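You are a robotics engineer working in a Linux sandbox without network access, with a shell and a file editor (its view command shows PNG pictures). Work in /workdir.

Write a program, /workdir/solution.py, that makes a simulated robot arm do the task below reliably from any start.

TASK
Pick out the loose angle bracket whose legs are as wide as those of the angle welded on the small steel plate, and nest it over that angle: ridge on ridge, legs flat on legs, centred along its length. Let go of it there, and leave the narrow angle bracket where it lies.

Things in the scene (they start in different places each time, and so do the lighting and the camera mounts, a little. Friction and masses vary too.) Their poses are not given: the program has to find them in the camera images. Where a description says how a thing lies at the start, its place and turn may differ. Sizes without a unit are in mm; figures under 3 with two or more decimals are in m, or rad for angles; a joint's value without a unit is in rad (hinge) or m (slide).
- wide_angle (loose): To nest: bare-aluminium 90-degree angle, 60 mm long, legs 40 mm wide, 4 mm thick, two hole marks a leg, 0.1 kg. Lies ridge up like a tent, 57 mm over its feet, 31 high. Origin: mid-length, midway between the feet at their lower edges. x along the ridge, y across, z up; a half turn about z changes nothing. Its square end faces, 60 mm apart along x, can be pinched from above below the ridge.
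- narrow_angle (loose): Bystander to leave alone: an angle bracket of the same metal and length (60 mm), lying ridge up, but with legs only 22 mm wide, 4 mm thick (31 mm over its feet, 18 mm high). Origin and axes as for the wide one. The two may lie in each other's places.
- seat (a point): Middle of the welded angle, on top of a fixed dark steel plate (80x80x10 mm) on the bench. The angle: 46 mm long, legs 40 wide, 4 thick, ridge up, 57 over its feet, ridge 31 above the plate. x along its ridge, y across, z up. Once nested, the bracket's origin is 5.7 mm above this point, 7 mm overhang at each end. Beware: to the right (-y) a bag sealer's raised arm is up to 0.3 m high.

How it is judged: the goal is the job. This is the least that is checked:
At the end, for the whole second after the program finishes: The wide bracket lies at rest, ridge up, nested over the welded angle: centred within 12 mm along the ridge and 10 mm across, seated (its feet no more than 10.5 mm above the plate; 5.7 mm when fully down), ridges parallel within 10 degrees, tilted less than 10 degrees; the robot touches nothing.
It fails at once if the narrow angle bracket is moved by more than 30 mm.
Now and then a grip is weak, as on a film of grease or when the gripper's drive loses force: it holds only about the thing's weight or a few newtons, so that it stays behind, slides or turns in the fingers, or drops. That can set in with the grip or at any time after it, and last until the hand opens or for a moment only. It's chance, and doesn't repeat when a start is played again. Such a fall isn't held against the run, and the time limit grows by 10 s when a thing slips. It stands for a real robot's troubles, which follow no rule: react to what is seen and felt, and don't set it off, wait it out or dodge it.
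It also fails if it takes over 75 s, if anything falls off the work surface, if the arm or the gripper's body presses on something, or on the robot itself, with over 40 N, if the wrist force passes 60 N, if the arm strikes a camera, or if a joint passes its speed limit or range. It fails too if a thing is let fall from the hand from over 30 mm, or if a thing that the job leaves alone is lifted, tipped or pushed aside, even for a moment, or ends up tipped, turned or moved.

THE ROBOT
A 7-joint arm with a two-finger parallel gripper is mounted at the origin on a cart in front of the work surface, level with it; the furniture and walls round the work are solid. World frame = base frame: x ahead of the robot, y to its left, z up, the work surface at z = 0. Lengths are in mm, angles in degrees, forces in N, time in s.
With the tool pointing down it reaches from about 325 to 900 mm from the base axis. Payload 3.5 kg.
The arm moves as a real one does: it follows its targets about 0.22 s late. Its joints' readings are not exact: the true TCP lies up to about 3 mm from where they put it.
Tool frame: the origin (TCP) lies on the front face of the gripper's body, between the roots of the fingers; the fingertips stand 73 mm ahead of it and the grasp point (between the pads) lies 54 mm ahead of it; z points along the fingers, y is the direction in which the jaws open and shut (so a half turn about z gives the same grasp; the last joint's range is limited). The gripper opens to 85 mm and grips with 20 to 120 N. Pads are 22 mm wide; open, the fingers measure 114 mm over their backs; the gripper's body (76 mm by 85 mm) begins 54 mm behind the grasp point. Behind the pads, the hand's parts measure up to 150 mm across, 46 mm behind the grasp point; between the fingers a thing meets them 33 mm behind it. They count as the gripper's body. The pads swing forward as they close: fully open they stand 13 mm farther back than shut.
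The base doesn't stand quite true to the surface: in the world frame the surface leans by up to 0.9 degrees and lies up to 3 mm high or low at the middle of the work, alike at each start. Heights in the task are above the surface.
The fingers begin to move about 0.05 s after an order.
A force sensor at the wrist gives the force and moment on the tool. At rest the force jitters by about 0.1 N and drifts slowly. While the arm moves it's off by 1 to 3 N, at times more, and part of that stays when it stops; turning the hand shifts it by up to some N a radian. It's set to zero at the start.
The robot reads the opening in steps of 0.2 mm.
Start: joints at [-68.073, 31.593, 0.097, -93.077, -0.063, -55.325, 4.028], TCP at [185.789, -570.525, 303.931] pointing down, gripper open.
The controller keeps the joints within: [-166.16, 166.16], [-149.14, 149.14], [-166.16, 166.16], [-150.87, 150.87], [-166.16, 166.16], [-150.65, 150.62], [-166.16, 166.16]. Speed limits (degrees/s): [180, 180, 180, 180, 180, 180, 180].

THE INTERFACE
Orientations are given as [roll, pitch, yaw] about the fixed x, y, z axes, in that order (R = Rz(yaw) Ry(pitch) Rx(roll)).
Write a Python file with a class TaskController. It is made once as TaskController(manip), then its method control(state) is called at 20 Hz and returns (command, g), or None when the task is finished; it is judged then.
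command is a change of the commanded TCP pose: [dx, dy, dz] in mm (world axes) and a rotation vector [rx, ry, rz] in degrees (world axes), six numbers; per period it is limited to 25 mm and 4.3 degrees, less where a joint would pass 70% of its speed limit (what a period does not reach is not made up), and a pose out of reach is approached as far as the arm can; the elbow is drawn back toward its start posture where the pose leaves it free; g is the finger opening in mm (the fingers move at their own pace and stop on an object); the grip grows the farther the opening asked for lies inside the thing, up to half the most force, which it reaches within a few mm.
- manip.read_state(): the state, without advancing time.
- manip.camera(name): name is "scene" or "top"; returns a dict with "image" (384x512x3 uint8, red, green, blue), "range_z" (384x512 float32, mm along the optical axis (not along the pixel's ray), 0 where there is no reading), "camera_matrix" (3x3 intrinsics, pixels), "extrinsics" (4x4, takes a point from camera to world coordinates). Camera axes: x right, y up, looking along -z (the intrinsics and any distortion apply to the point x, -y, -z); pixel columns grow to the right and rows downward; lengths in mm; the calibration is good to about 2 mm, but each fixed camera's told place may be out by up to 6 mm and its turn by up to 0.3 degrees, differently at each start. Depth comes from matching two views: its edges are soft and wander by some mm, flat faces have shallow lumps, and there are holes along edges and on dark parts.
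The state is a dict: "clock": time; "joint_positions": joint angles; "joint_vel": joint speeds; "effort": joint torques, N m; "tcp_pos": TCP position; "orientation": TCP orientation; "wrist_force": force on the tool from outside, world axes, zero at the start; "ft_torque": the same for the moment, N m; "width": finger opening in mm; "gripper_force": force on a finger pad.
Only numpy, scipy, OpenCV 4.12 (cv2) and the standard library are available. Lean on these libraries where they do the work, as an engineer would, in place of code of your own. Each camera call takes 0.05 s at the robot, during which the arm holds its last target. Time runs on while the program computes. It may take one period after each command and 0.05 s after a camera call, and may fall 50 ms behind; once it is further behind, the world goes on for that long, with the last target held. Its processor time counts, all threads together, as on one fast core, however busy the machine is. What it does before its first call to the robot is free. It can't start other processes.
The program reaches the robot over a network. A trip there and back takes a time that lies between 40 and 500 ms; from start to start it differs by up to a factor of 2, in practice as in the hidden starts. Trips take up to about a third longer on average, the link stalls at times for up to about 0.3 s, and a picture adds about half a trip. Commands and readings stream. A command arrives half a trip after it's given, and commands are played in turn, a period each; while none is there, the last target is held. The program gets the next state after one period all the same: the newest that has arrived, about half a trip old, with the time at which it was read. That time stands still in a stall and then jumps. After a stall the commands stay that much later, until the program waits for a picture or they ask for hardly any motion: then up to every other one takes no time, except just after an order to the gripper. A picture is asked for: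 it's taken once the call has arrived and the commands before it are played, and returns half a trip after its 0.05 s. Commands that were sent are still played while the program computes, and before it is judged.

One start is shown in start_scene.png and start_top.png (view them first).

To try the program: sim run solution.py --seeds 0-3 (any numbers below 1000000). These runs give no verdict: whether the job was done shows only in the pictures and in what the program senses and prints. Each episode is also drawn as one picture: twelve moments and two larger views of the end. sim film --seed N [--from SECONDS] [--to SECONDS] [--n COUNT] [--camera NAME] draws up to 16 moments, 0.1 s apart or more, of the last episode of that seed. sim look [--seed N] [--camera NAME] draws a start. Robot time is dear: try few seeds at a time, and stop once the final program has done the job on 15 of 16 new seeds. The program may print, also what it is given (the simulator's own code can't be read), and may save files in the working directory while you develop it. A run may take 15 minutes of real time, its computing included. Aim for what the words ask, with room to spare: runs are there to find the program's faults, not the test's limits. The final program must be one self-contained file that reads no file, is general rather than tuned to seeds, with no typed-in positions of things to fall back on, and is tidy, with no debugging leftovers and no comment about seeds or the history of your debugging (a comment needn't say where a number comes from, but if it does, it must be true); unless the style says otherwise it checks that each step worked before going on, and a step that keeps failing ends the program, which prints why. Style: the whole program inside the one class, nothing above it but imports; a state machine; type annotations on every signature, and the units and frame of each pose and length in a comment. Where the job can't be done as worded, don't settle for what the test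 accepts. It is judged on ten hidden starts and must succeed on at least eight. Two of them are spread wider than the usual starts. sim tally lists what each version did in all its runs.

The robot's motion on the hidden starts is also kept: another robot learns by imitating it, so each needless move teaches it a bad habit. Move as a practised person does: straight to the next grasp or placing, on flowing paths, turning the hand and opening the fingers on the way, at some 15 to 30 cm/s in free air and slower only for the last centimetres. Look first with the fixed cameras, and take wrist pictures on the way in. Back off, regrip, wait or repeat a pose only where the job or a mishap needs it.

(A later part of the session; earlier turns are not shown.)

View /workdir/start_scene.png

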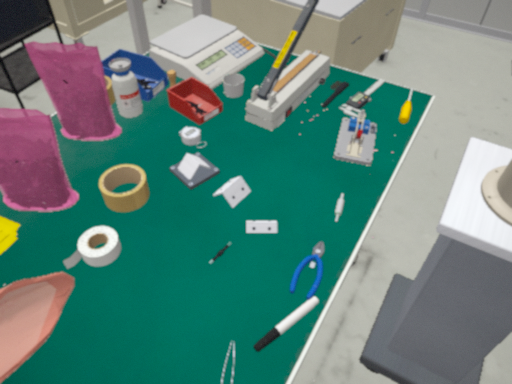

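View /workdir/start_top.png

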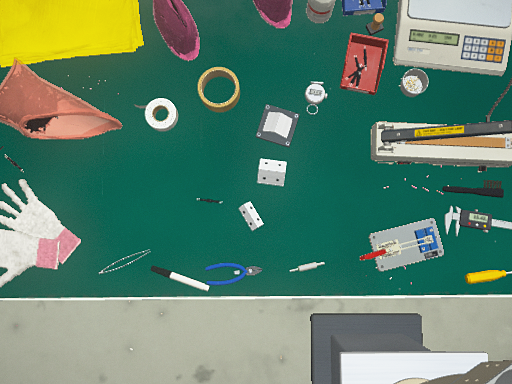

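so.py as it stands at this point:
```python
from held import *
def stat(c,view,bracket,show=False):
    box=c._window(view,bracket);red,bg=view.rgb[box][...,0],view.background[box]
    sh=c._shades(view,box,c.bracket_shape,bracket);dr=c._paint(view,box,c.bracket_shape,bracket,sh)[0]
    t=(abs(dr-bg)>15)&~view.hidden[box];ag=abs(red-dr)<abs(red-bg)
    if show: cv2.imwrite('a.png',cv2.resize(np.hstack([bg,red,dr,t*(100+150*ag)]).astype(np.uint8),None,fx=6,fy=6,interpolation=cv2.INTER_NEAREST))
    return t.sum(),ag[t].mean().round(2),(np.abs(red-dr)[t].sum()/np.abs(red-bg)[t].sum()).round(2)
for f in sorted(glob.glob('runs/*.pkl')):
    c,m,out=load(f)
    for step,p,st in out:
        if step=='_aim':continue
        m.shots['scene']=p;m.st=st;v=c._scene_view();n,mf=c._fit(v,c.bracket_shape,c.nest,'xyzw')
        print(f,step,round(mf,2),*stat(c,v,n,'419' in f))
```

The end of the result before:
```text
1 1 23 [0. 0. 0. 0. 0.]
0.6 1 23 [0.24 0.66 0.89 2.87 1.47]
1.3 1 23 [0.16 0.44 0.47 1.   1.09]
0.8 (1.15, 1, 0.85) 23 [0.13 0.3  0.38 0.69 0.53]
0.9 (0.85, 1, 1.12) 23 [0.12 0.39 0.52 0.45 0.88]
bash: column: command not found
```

```bash
cd /workdir; OMP_NUM_THREADS=1 python3 so.py | awk '{print $3,$4,$6}' | sort -k3 -n | paste - - - -; awk 'length>105{print FILENAME": "FNR": "length}' solution.py; cat solution.py
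```

```text
0.2 267 0.09	0.11 260 0.1	0.14 291 0.1	0.13 340 0.11
0.15 332 0.11	0.09 233 0.12	0.14 267 0.12	0.15 264 0.12
0.16 320 0.12	0.18 293 0.12	0.13 288 0.13	0.13 293 0.13
0.14 345 0.13	0.15 318 0.13	0.19 318 0.13	0.14 313 0.14
0.16 283 0.14	0.18 302 0.14	0.18 304 0.14	0.18 302 0.15
0.28 260 0.15	0.13 284 0.16	0.13 311 0.16	0.16 318 0.17
0.23 281 0.18	0.12 211 0.23	0.15 213 0.23	0.23 214 0.23
0.76 184 3.75	0.77 187 5.04	0.45 54 8.26	0.92 222 14.38
1.24 328 16.26	0.86 293 30.15	0.97 301 36.44	
solution.py: 422: 108
solution.py: 590: 117
solution.py: 647: 107
solution.py: 708: 109
from collections import deque
from dataclasses import dataclass
from itertools import product
from typing import Any, Callable, Optional, Sequence

import cv2
import numpy as np
from scipy import ndimage
from scipy.interpolate import BSpline
from scipy.spatial.transform import Rotation


class TaskController:
    """Nests the wide angle bracket over the welded angle.

    States: survey -> approach -> close -> grip -> carry -> aim -> lower -> release -> withdraw
    -> inspect. A mishap leads through back_off and search to a new approach, or from lower back
    to carry and aim.

    Units: mm, degrees, N, s. A pose is a 4x4 matrix that takes points to its parent frame.
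    World frame: the robot's base. Bench frame: the world frame, leaned so that the work surface
    is z = 0; all poses and points are in the bench frame unless marked otherwise.
    Part frame: x along the ridge, y across, z up, origin midway between the feet.
    """

    # Parts (mm, part frame).
    LENGTH = 60.0
    LEG = 40.0
    THICKNESS = 4.0
    RIDGE = (LEG + THICKNESS) / np.sqrt(2)      # ridge above the feet
    MARK = (15.0, 24.0, 4.5)                    # hole marks: from mid-length, from the ridge, size
    WELDED_LENGTH = 46.0
    PLATE_SIDE = 80.0
    PLATE_HEIGHT = 10.0
    NESTED = THICKNESS * np.sqrt(2)             # the nested bracket's origin above the seat

    # Robot.
    PERIOD = 0.05                               # s
    START_TCP = (185.789, -570.525, 303.931)    # mm, world frame: the first commanded position
    FINGERTIPS = 73.0                           # mm ahead of the TCP, when shut
    PAD_SWING = 13.0                            # mm that they stand farther back when open
    PAD = (7.0, 22.0, 38.0)                     # mm: thickness, width, length
    HAND_RADIUS = 85.0                          # mm about the tool axis, with a margin
    REACH = (325.0, 900.0)                      # mm from the base axis
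    SWING_RADIUS = 400.0                        # mm from the base axis: passes inside the sealer
    MAX_TWIST = 140.0                           # degrees, kept well inside the last joint's range

    # Finger openings (mm).
    OPEN = 85.0
    NEARLY_SHUT = 72.0
    GRIP = 56.0
    RELEASED = 78.0

    # Heights (mm).
    GRASP_HEIGHT = 79.0                         # TCP above the held bracket's origin
    HOVER = 36.0                                # bracket above its nested place while aiming
    WITHDRAW = 75.0                             # rise of the TCP after letting go
    SEARCH_HEIGHT = 180.0                       # TCP above the bench while looking for the bracket

    # Motion.
    CRUISE = 280.0                              # mm/s
    ACCELERATION = 600.0                        # mm/s^2
    TURN_RATE = 75.0                            # degrees/s
    TOUCH_SPEED = 8.0                           # mm/s, where the bracket may meet the seat early
    CREEP_SPEED = 3.5                           # mm/s, where it is due to meet it
    TOUCH_FORCE = 2.5                           # N
    BUMP_FORCE = 8.0                            # N

    # Vision.
    FINE = 4                                    # drawn pixels per camera pixel, each way
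    MAX_MISFIT = 1.2                            # mean robust residual of an acceptable fit
    GOOD_MISFIT = 0.4                           # and of one that needs no second opinion

    MAX_GRASPS = 5
    MAX_AIMS = 3                                # per grasp

    @dataclass
    class Shape:
        """Flat faces in drawing order (mm, part frame)."""
        corners: np.ndarray                     # faces x 4 x 3
        normals: np.ndarray                     # faces x 3, outward
        shades: np.ndarray                      # faces; brightness relative to bare aluminium

    @dataclass
    class View:
        """One picture, and what it would show without the part that is looked for."""
        rgb: np.ndarray
        depth: np.ndarray                       # mm along the optical axis, 0 where unknown
        intrinsics: np.ndarray                  # pixels
        pose: np.ndarray                        # camera (x right, y down, z ahead) to bench
        points: np.ndarray                      # mm, one for each pixel, NaN where unknown
        background: np.ndarray                  # red channel
        hidden: np.ndarray                      # pixels that the hand may cover

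    @dataclass(frozen=True)
    class Pinch:
        """How the hand comes down on the bracket: its opening and its offsets (mm, part frame)."""
        opening: float
        along: float
        across: float
        rise: float

    def __init__(self, manip: Any) -> None:
        self.manip = manip
        self.bracket_shape = self._shape(self._angle_faces(self.LENGTH) + self._mark_faces())
        self.pads_shape = self._shape(self._pad_faces())
        self.seat_shape = self._shape(self._plate_faces() + self._angle_faces(self.WELDED_LENGTH))

        self.step: Optional[Callable[[], None]] = self._survey
        self.ticks = 0                          # periods since the present state began
        self.reading: dict = {}                 # the robot's newest state, world frame
        self.forces: deque = deque(maxlen=10)   # N, world frame: the latest wrist forces
        self.path: deque = deque()              # TCP poses still to be commanded, one a period
        self.target = np.eye(4)                 # commanded TCP pose
        self.opening = self.OPEN                # mm, commanded
        self.waited = 0                         # periods since the path ran out

        self.bench_to_world = np.eye(4)
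        self.scene_pose = np.eye(4)             # scene camera to bench
        self.scene_background = np.zeros(0)     # its red channel without the wide bracket
        self.obstacles = np.zeros((0, 3))       # mm: points on top of everything but the bracket
        self.bracket = np.eye(4)                # pose of the wide bracket where it last lay
        self.nest = np.eye(4)                   # pose that the bracket has when nested
        self.pinch = self.Pinch(self.OPEN, 0, 0, 0)
        self.blocked: list[float] = []          # mm: offsets along the ridge at which a finger hit
        self.in_hand = np.eye(4)                # pose of the held bracket, tool frame
        self.seated = np.eye(4)                 # TCP pose that nests the held bracket
        self.free_force = np.zeros(3)           # N, world frame: wrist force with no contact
        self.grasps = 0
        self.aims = 0
        self.searches = 0

    def control(self, state: dict) -> Optional[tuple[np.ndarray, float]]:
        """Runs the present state, then sends the next pose of the path as a world-frame step."""
        self.reading = state
        self.forces.append(np.array(state["wrist_force"]))
        self.ticks += 1
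        self.step()
        if self.step is None:
            return None
        if not self.path:
            self.waited += 1
            return np.zeros(6), self.opening
        self.waited = 0
        old = self.bench_to_world @ self.target
        self.target = self.path.popleft()
        new = self.bench_to_world @ self.target
        turn = Rotation.from_matrix(new[:3, :3] @ old[:3, :3].T).as_rotvec(degrees=True)
        return np.r_[new[:3, 3] - old[:3, 3], turn], self.opening

    # ---------------------------------------------------------------- states

    def _survey(self) -> None:
        """Finds the seat and the wide bracket in both fixed cameras and averages the two."""
        shots = [self.manip.camera("top"), self.manip.camera("scene")]
        top, scene = self._levelled_views(shots)
        shapes = (self.seat_shape, self.bracket_shape)
        from_top = [self._find(top, self.seat_shape, self.PLATE_HEIGHT),
                    self._find(top, self.bracket_shape, 0.0)]
        from_scene = [None if pose is None else self._confirm(scene, shape, pose)
                      for shape, pose in zip(shapes, from_top)]
        if any(pose is None for pose in from_scene):
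            if self.ticks >= 3:
                self._stop("the cameras don't both show the seat and the wide bracket")
            return

        # Each camera is off by its own shift. Moving both halfway makes their pictures agree.
        half = np.mean([t[:3, 3] - s[:3, 3] for t, s in zip(from_top, from_scene)], axis=0) / 2
        self.scene_pose = self._moved(scene.pose, half)
        seat = self._moved(from_scene[0], half)
        seat[:3, :3] = self._pose(yaw=(self._yaw(from_top[0]) + self._yaw_near(
            self._yaw(from_scene[0]), self._yaw(from_top[0]))) / 2)[:3, :3]
        self.nest = self._moved(seat, (0, 0, self.NESTED))
        self.bracket = self._moved(from_top[1], -half)

        self.scene_background = scene.rgb[..., 0].copy()
        outline = self._outline(scene, self.bracket_shape, from_scene[1], margin=3)
        self.scene_background[outline] = scene.background[outline]
        self.obstacles = self._tops(top, ~self._outline(top, self.bracket_shape, from_top[1], 2)) - half

        start = self._pose(self.START_TCP, self.reading["orientation"][2], roll=180)
        self.target = np.linalg.inv(self.bench_to_world) @ start
        self._start_approach()

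    def _approach(self) -> None:
        """Flies to the grasp."""
        if self._bumped():
            self._start_back_off_from_bump()
        elif not self.path:
            self._enter(self._close)

    def _close(self) -> None:
        """Brings the fingers in as the arm arrives; they touch the end faces only once it has."""
        if self.ticks > 3:
            least = self.GRIP if self._arrived(3.0) else self.NEARLY_SHUT
            self.opening = min(self.opening, max(least, self.opening - 3.0))
        if self._bumped():
            self._start_back_off_from_bump()
        elif self.opening == self.GRIP:
            self._enter(self._grip)
        elif self.ticks > 50:
            self._start_back_off("the hand didn't get down to the bracket")

    def _grip(self) -> None:
        """Checks that the fingers hold something as long as the bracket, and firmly."""
        if abs(self.reading["width"] - self.LENGTH) < 3 and self.reading["gripper_force"] > 20:
            self._start_carry()
        elif self.ticks > 26:
            self._start_back_off("the fingers got no firm hold of the bracket")

    def _carry(self) -> None:
        """Takes the bracket to just above the seat and lets the arm catch up."""
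        if self._lost():
            self._start_back_off("the bracket slipped out of the fingers")
        elif not self.path and self.waited >= 7 and self._arrived(5.0):
            self._enter(self._aim)
        elif self.waited > 50:
            self._stop("the arm doesn't get to the seat")

    def _aim(self) -> None:
        """Measures the held bracket against the seat, in one camera, and plans the way down."""
        view = self._scene_view()
        if self._lost():
            self._start_back_off("the bracket slipped out of the fingers")
            return
        self.aims += 1
        tcp = self._tcp()
        held, doubt = self._measure_held(view, tcp @ self.in_hand)
        self.in_hand = np.linalg.inv(tcp) @ held
        self.seated = self._facing(self.nest, held) @ np.linalg.inv(self.in_hand)
        self.free_force = np.array(self.reading["wrist_force"])
        beyond = 3.0 + doubt                    # mm that the path runs on past the expected touch
        drop = np.array([0, 0, tcp[2, 3] - self.seated[2, 3]])
        self._move(self._moved(self.seated, (0, 0, -beyond)),
                   [self.seated[:3, 3] + drop * share for share in (0.75, 0.4)], turning=(0.0, 0.5),
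                   slow=[(np.inf, 90.0), (beyond + 4.5 + doubt, self.TOUCH_SPEED),
                         (beyond + 1.5, self.CREEP_SPEED)])
        self._enter(self._lower)

    def _lower(self) -> None:
        """Sets the bracket down until the wrist feels the seat."""
        push = self.reading["wrist_force"][2] - self.free_force[2]
        gap = self._tcp()[2, 3] - self.seated[2, 3]
        if self._lost():
            self._start_back_off("the bracket slipped out of the fingers")
        elif gap < 4.0 and push > self.TOUCH_FORCE:
            self._start_release()
        elif push > 2.5 * self.TOUCH_FORCE:
            if self.aims > 1 and gap < 10.0:
                self._start_release()
            elif self.aims < self.MAX_AIMS:
                print(f"The bracket touched {gap:.0f} mm too high: aiming again.")
                self._move(self._moved(self.seated, (0, 0, self.HOVER + gap / 2)))
                self._enter(self._carry)
            else:
                self._stop("the bracket keeps meeting something above its seat")
        elif not self.path and self.waited > 12:
            # A weak grip gives way with hardly any force; the inspection decides.
            self._start_release()

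    def _release(self) -> None:
        """Waits for the fingers to part, then rises."""
        if self.reading["width"] > self.LENGTH + 6:
            self._move(self._moved(self.target, (0, 0, self.WITHDRAW)))
            self._enter(self._withdraw)
        elif self.ticks > 60:
            self._stop("the fingers don't open")

    def _withdraw(self) -> None:
        """Clears the scene camera's view of the seat."""
        if not self.path and self.waited >= 2:
            self._enter(self._inspect)

    def _inspect(self) -> None:
        """Checks that the bracket lies nested."""
        found = self._find_again(self._scene_view())
        if found is None:
            self._start_back_off("the bracket isn't seen on the seat")
        else:
            self._finish_or_fetch(found)

    def _back_off(self) -> None:
        """Rises to where the scene camera sees under the hand."""
        if not self.path and self.waited >= 4:
            self._enter(self._search)

    def _search(self) -> None:
        """Looks for the bracket after a mishap."""
        found = self._find_again(self._scene_view())
        self.searches += 1
        if found is not None:
            self._finish_or_fetch(found)
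        elif self.searches < 3:
            self._move(self._moved(self.target, (0, 0, 70)))
            self._enter(self._back_off)
        else:
            self._stop("the wide bracket is not seen lying ridge up anywhere")

    # ---------------------------------------------------------------- transitions
< truncated lines 313-644 >
...default=(None, np.inf))
        return pose if misfit < self.MAX_MISFIT else None

    def _confirm(self, view: View, shape: Shape, guess: np.ndarray) -> Optional[np.ndarray]:
        """The refined pose of an upright part near the guess, if it is seen there."""
        pose, misfit = self._fit(view, shape, guess, "xyw")
        return pose if misfit < self.MAX_MISFIT else None

    def _find_again(self, view: View) -> Optional[np.ndarray]:
        """Pose of the bracket after the hand has let go or lost it: nested, flat or leaning."""
        shape = self.bracket_shape
        nested, misfit = self._fit(view, shape, self.nest, "xyzw")
        if misfit < self.GOOD_MISFIT and self._stands_out(view, nested):
            return nested
        places = [(*hump[:2], max(0.0, hump[2] - self.RIDGE + 2))
                  for hump in self._ridges(view, self.RIDGE - 13, 80)]
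        fits = [self._fit(view, shape, guess, "xyzwpr") for guess in self._guesses(view, shape, places, 4)]
        fits = [fit for fit in fits if fit[1] < self.MAX_MISFIT and self._stands_out(view, fit[0])]
        if not fits:
            return None
        pose = min(fits, key=lambda fit: fit[1])[0]
        if pose[2, 3] < 3.5 and self._tilt(pose) < 9:
            pose = self._fit(view, shape, self._pose((*pose[:2, 3], 0), self._yaw(pose)), "xyw")[0]
        return pose

    def _stands_out(self, view: View, bracket: np.ndarray) -> bool:
        """Whether a bracket at this pose explains the picture better than the background alone."""
        box = self._window(view, bracket)
        red, background = view.rgb[box][..., 0], view.background[box]
        shades = self._shades(view, box, self.bracket_shape, bracket)
        drawn = self._paint(view, box, self.bracket_shape, bracket, shades)[0]
        telling = (np.abs(drawn - background) > 15) & ~view.hidden[box]
        return bool(np.abs(red - drawn)[telling].sum() < 0.8 * np.abs(red - background)[telling].sum())

    def _measure_held(self, view: View, expected: np.ndarray) -> tuple[np.ndarray, float]:
        """Pose of the held bracket, and how much (mm) less sure than usual its height is.

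        The pads fix its yaw and pitch. Its height and roll are known better from the grasp than
        from the picture, unless it has slid or turned in the fingers.
        """
        shape = self.bracket_shape
        rough = self._fit(view, shape, expected, "xy")[0]
        pads = rough @ self._pose((0, self.pinch.across, self.pinch.rise))
        view.hidden |= self._outline(view, self.pads_shape, pads, margin=1)
        firm, firm_misfit = self._fit(view, shape, rough, "xy")
        loose, misfit = self._fit(view, shape, firm, "xyzr")
        if misfit > self.GOOD_MISFIT:
            starts = [expected @ self._pose((0, 0, -8), roll=roll) for roll in (-25, 0, 25)]
            fits = [self._fit(view, shape, start, "xyzr") for start in starts]
            loose, misfit = min(fits + [(loose, misfit)], key=lambda fit: fit[1])
        if min(misfit, firm_misfit) > self.MAX_MISFIT:
            print("The held bracket isn't seen well: feeling the way down.")
            return expected, 12.0
        slip = np.linalg.inv(firm) @ loose
        if misfit < firm_misfit and (abs(slip[2, 3]) > 3.5 or self._tilt(slip) > 9):
            print(f"The bracket has slid {-slip[2, 3]:.0f} mm and turned {self._tilt(slip):.0f} "
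                  "degrees in the fingers.")
            return loose, 2.5
        return firm, 0.0

    def _fit(self, view: View, shape: Shape, pose: np.ndarray, free: str) -> tuple[np.ndarray, float]:
        """Moves a drawing of the part until it matches the picture; gives its pose and misfit.

        free names what may change, in the part frame: x, y, z, yaw (w), pitch (p), roll (r).
        The drawing is made of whole pixels, so the slopes are taken over wide steps.
        """
        def changed(start: np.ndarray, change: np.ndarray) -> np.ndarray:
            return start @ self._pose(change[:3], *change[3:])

        upright = free.replace("p", "").replace("r", "")
        for names, coarse, by_face, step, rounds in ((upright, True, False, 2.0, 4),
                                                     (free, True, True, 1.5, 3),
                                                     (free, False, True, 0.7, 4)):
            axes = np.diag([1, 1, 1, 2, 2, 2])[["xyzwpr".index(name) for name in names]]
            compare = self._comparison(view, shape, pose, coarse, by_face)
            for _ in range(rounds):
                residuals = compare(pose)
                slopes = np.stack([compare(changed(pose, step * axis)) - compare(changed(pose, -step * axis))
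                                   for axis in axes], axis=1) / (2 * step)
                weighted = slopes / np.sqrt(1 + residuals ** 2)[:, None]
                amounts = -np.linalg.solve(weighted.T @ slopes + 0.1 * np.eye(len(axes)),
                                           weighted.T @ residuals)
                pose = changed(pose, np.clip(amounts, -3 * step, 3 * step) @ axes)
                if np.abs(amounts).max() < 0.25 * step:
                    break
        return pose, self._misfit(self._comparison(view, shape, pose, coarse=False, by_face=True)(pose))

    def _comparison(self, view: View, shape: Shape, near: np.ndarray, coarse: bool,
                    by_face: bool) -> Callable[[np.ndarray], np.ndarray]:
        """A function of the part's pose: the differences of its drawing from the picture.

        They are in brightness, on the part and round it, and in depth, on its faces. A coarse
        comparison is blurred and takes in more pixels, so that it works from farther off.
        """
        box = self._window(view, near)
        red, usable = view.rgb[box][..., 0], ~view.hidden[box]
        face = self._paint(view, box, shape, near, shape.shades)[1]
        covered = (face >= 0).astype(np.uint8)
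        if np.count_nonzero(covered * usable) < 30:
            return lambda pose: np.full(1, 1e3)
        shades = self._shades(view, box, shape, near, by_face)
        around = (cv2.dilate(covered, np.ones((15, 15) if coarse else (7, 7))) > 0) & usable
        inner = (cv2.erode(covered * usable, np.ones((5, 5))) > 0) & (view.depth[box] > 0)
        rays = self._rays(view.intrinsics, box)[inner]
        to_camera = np.linalg.inv(view.pose)

        def residuals(pose: np.ndarray) -> np.ndarray:
            drawn, faces = self._paint(view, box, shape, pose, shades)
            brightness = cv2.GaussianBlur((drawn - red) * usable, (0, 0), 2.0 if coarse else 0.7)
            part = to_camera @ pose
            normals = shape.normals @ part[:3, :3].T
            offsets = np.sum(normals * (shape.corners[:, 0] @ part[:3, :3].T + part[:3, 3]), axis=1)
            hit = np.where(faces[inner] >= 0, faces[inner], face[inner])
            depth = offsets[hit] / np.minimum(np.sum(normals[hit] * rays, axis=1), -1e-3)
            return np.r_[brightness[around] / 20, np.clip(depth - view.depth[box][inner], -25, 25) / 5]

        return residuals

    def _shades(self, view: View, box: tuple[slice, slice], shape: Shape, pose: np.ndarray,
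                by_face: bool = True) -> np.ndarray:
        """Brightness of each face, read off the picture for the whole part or face by face."""
        red = view.rgb[box][..., 0]
        face = np.where(view.hidden[box], -1, self._paint(view, box, shape, pose, shape.shades)[1])
        shades = shape.shades * max(np.percentile(np.r_[red[face >= 0], 0], 85), 120)
        for number in np.unique(face[face >= 0]) if by_face else ():
            on_face = ndimage.binary_erosion(face == number)
            if on_face.sum() >= 6:
                shades[number] = max(np.median(red[on_face]), 0.55 * shades[number])
        return shades

    def _paint(self, view: View, box: tuple[slice, slice], shape: Shape, pose: np.ndarray,
               shades: np.ndarray) -> tuple[np.ndarray, np.ndarray]:
        """The part drawn on the background: each pixel's brightness, and its face (or -1)."""
        part = np.linalg.inv(view.pose) @ pose
        corners = shape.corners @ part[:3, :3].T + part[:3, 3]
        facing = np.sum(shape.normals @ part[:3, :3].T * corners[:, 0], axis=1) < 0
        pixels = (corners / corners[..., 2:] @ view.intrinsics.T)[..., :2] - (box[1].start, box[0].start)
        sixteenths = np.round(((pixels + 0.5) * self.FINE - 0.5) * 16).astype(np.int32)
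        rows, columns = view.background[box].shape
        canvas = np.zeros((rows * self.FINE, columns * self.FINE, 3), np.uint8)
        for number in np.flatnonzero(facing):
            colour = (float(shades[number]), 255, int(number) + 1)      # brightness, cover, face
            cv2.fillConvexPoly(canvas, sixteenths[number], colour, shift=4)
        small = cv2.resize(canvas, (columns, rows), interpolation=cv2.INTER_AREA)
        small = cv2.GaussianBlur(small.astype(np.float32), (0, 0), 0.7)
        centres = canvas[self.FINE // 2::self.FINE, self.FINE // 2::self.FINE, 2]
        return small[..., 0] + (1 - small[..., 1] / 255) * view.background[box], centres.astype(int) - 1

    def _outline(self, view: View, shape: Shape, pose: np.ndarray, margin: int) -> np.ndarray:
        """Mask of the pixels that the part covers, widened by the margin (pixels)."""
        box = self._window(view, pose)
        mask = np.zeros(view.depth.shape, np.uint8)
        mask[box] = self._paint(view, box, shape, pose, shape.shades)[1] >= 0
        return cv2.dilate(mask, np.ones((2 * margin + 1, 2 * margin + 1))) > 0

    def _window(self, view: View, pose: np.ndarray) -> tuple[slice, slice]:
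        """The rows and columns of the picture round a part at this pose."""
        centre = (np.linalg.inv(view.pose) @ pose @ (0, 0, self.RIDGE / 4, 1))[:3]
        column, row, _ = view.intrinsics @ centre / centre[2]
        half = int(0.85 * self.PLATE_SIDE * view.intrinsics[0, 0] / centre[2])
        return tuple(slice(max(middle - half, 0), min(middle + half, size))
                     for size, at in zip(view.depth.shape, (row, column))
                     for middle in [int(np.clip(at, 0, size))])

    @staticmethod
    def _rays(intrinsics: np.ndarray, box: tuple[slice, slice]) -> np.ndarray:
        """Each pixel's ray in the camera frame, scaled to unit depth."""
        rows, columns = np.mgrid[box]
        return np.stack([columns, rows, np.ones_like(rows)], axis=-1) @ np.linalg.inv(intrinsics).T

    @staticmethod
    def _is_mat(rgb: np.ndarray) -> np.ndarray:
        return (rgb[..., 0] < 0.62 * rgb[..., 1]) & (rgb[..., 2] < 1.1 * rgb[..., 1])

    @staticmethod
    def _misfit(residuals: np.ndarray) -> float:
        return float(np.mean(2 * (np.sqrt(1 + residuals ** 2) - 1)))

    # ---------------------------------------------------------------- geometry

    def _angle_faces(self, length: float) -> list[tuple]:
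        """Corners (mm, part frame), normal and shade of each face of an angle, inner ones first."""
        half, foot, edge = length / 2, self.LEG / np.sqrt(2), self.THICKNESS / np.sqrt(2)
        inner, rest = [], []
        for side in (-1, 1):
            apex, outer = (0, self.RIDGE), (side * foot, edge)
            sole, crotch = (side * (foot - edge), 0), (0, self.RIDGE - self.NESTED)
            for a, b, normal, faces in ((sole, crotch, (0, -side, -1), inner),
                                        (outer, sole, (0, side, -1), rest),
                                        (apex, outer, (0, side, 1), rest)):
                faces.append(([(-half, *a), (half, *a), (half, *b), (-half, *b)], normal, 1.0))
            for end in (-1, 1):
                rest.append(([(end * half, *p) for p in (apex, outer, sole, crotch)], (end, 0, 0), 0.9))
        return inner + rest

    def _mark_faces(self) -> list[tuple]:
        """Corners (mm, part frame), normal and shade of the wide bracket's hole marks."""
        along, down, size = self.MARK
        square = np.array([(1, 1), (-1, 1), (-1, -1), (1, -1)]) * size / 2
        return [([(x, side * s / np.sqrt(2), self.RIDGE - s / np.sqrt(2))
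                  for x, s in square + (end * along, down)], (0, side, 1), 0.15)
                for side in (-1, 1) for end in (-1, 1)]

    def _pad_faces(self) -> list[tuple]:
        """Corners (mm, the held bracket's frame), normal and shade of the two pads' faces."""
        faces = []
        for end in (-1, 1):
            centre = (end * (self.LENGTH + self.PAD[0]) / 2, 0, self.RIDGE)
            for axis in np.r_[np.eye(3), -np.eye(3)]:
                u, v = np.roll(axis, 1), np.roll(axis, 2)
                corners = np.array([axis + u + v, axis - u + v, axis - u - v, axis + u - v])
                faces.append((centre + corners * self.PAD / 2, axis, 1.0))
        return faces

    def _plate_faces(self) -> list[tuple]:
        """Corners (mm, the seat's part frame), normal and shade of the plate's sides and top."""
        rim = np.array([(1, 1, 0), (-1, 1, 0), (-1, -1, 0), (1, -1, 0)]) * self.PLATE_SIDE / 2
        down = (0, 0, -self.PLATE_HEIGHT)
        sides = [([a, b, b + down, a + down], a + b, 0.4) for a, b in zip(rim, np.roll(rim, 1, axis=0))]
        return sides + [(rim, (0, 0, 1), 0.5)]

    def _shape(self, faces: Sequence[tuple]) -> Shape:
        corners, normals, shades = (np.array(column, float) for column in zip(*faces))
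        return self.Shape(corners, normals / np.linalg.norm(normals, axis=1, keepdims=True), shades)

    def _facing(self, part: np.ndarray, other: np.ndarray) -> np.ndarray:
        """The part's pose, or its half turn about z if that points more like the other pose."""
        return part if part[:3, 0] @ other[:3, 0] >= 0 else part @ self._pose(yaw=180)

    @staticmethod
    def _pose(position: Sequence[float] = (0, 0, 0), yaw: float = 0.0, pitch: float = 0.0,
              roll: float = 0.0) -> np.ndarray:
        """Pose from a position (mm) and angles (degrees): Rz(yaw) Ry(pitch) Rx(roll)."""
        pose = np.eye(4)
        pose[:3, :3] = Rotation.from_euler("xyz", (roll, pitch, yaw), degrees=True).as_matrix()
        pose[:3, 3] = position
        return pose

    @staticmethod
    def _moved(pose: np.ndarray, shift: Sequence[float]) -> np.ndarray:
        """The pose shifted (mm) in its parent frame."""
        moved = pose.copy()
        moved[:3, 3] += shift
        return moved

    @staticmethod
    def _yaw(pose: np.ndarray) -> float:
        return float(np.degrees(np.arctan2(pose[1, 0], pose[0, 0])))

    @staticmethod
    def _tilt(pose: np.ndarray) -> float:
        """Angle (degrees) between the pose's z axis and its parent's."""
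        return float(np.degrees(np.arccos(np.clip(pose[2, 2], -1, 1))))

    @staticmethod
    def _wrap(angle: float) -> float:
        return (angle + 180) % 360 - 180

    @staticmethod
    def _yaw_near(yaw: float, other: float) -> float:
        return other + (yaw - other + 90) % 180 - 90
```

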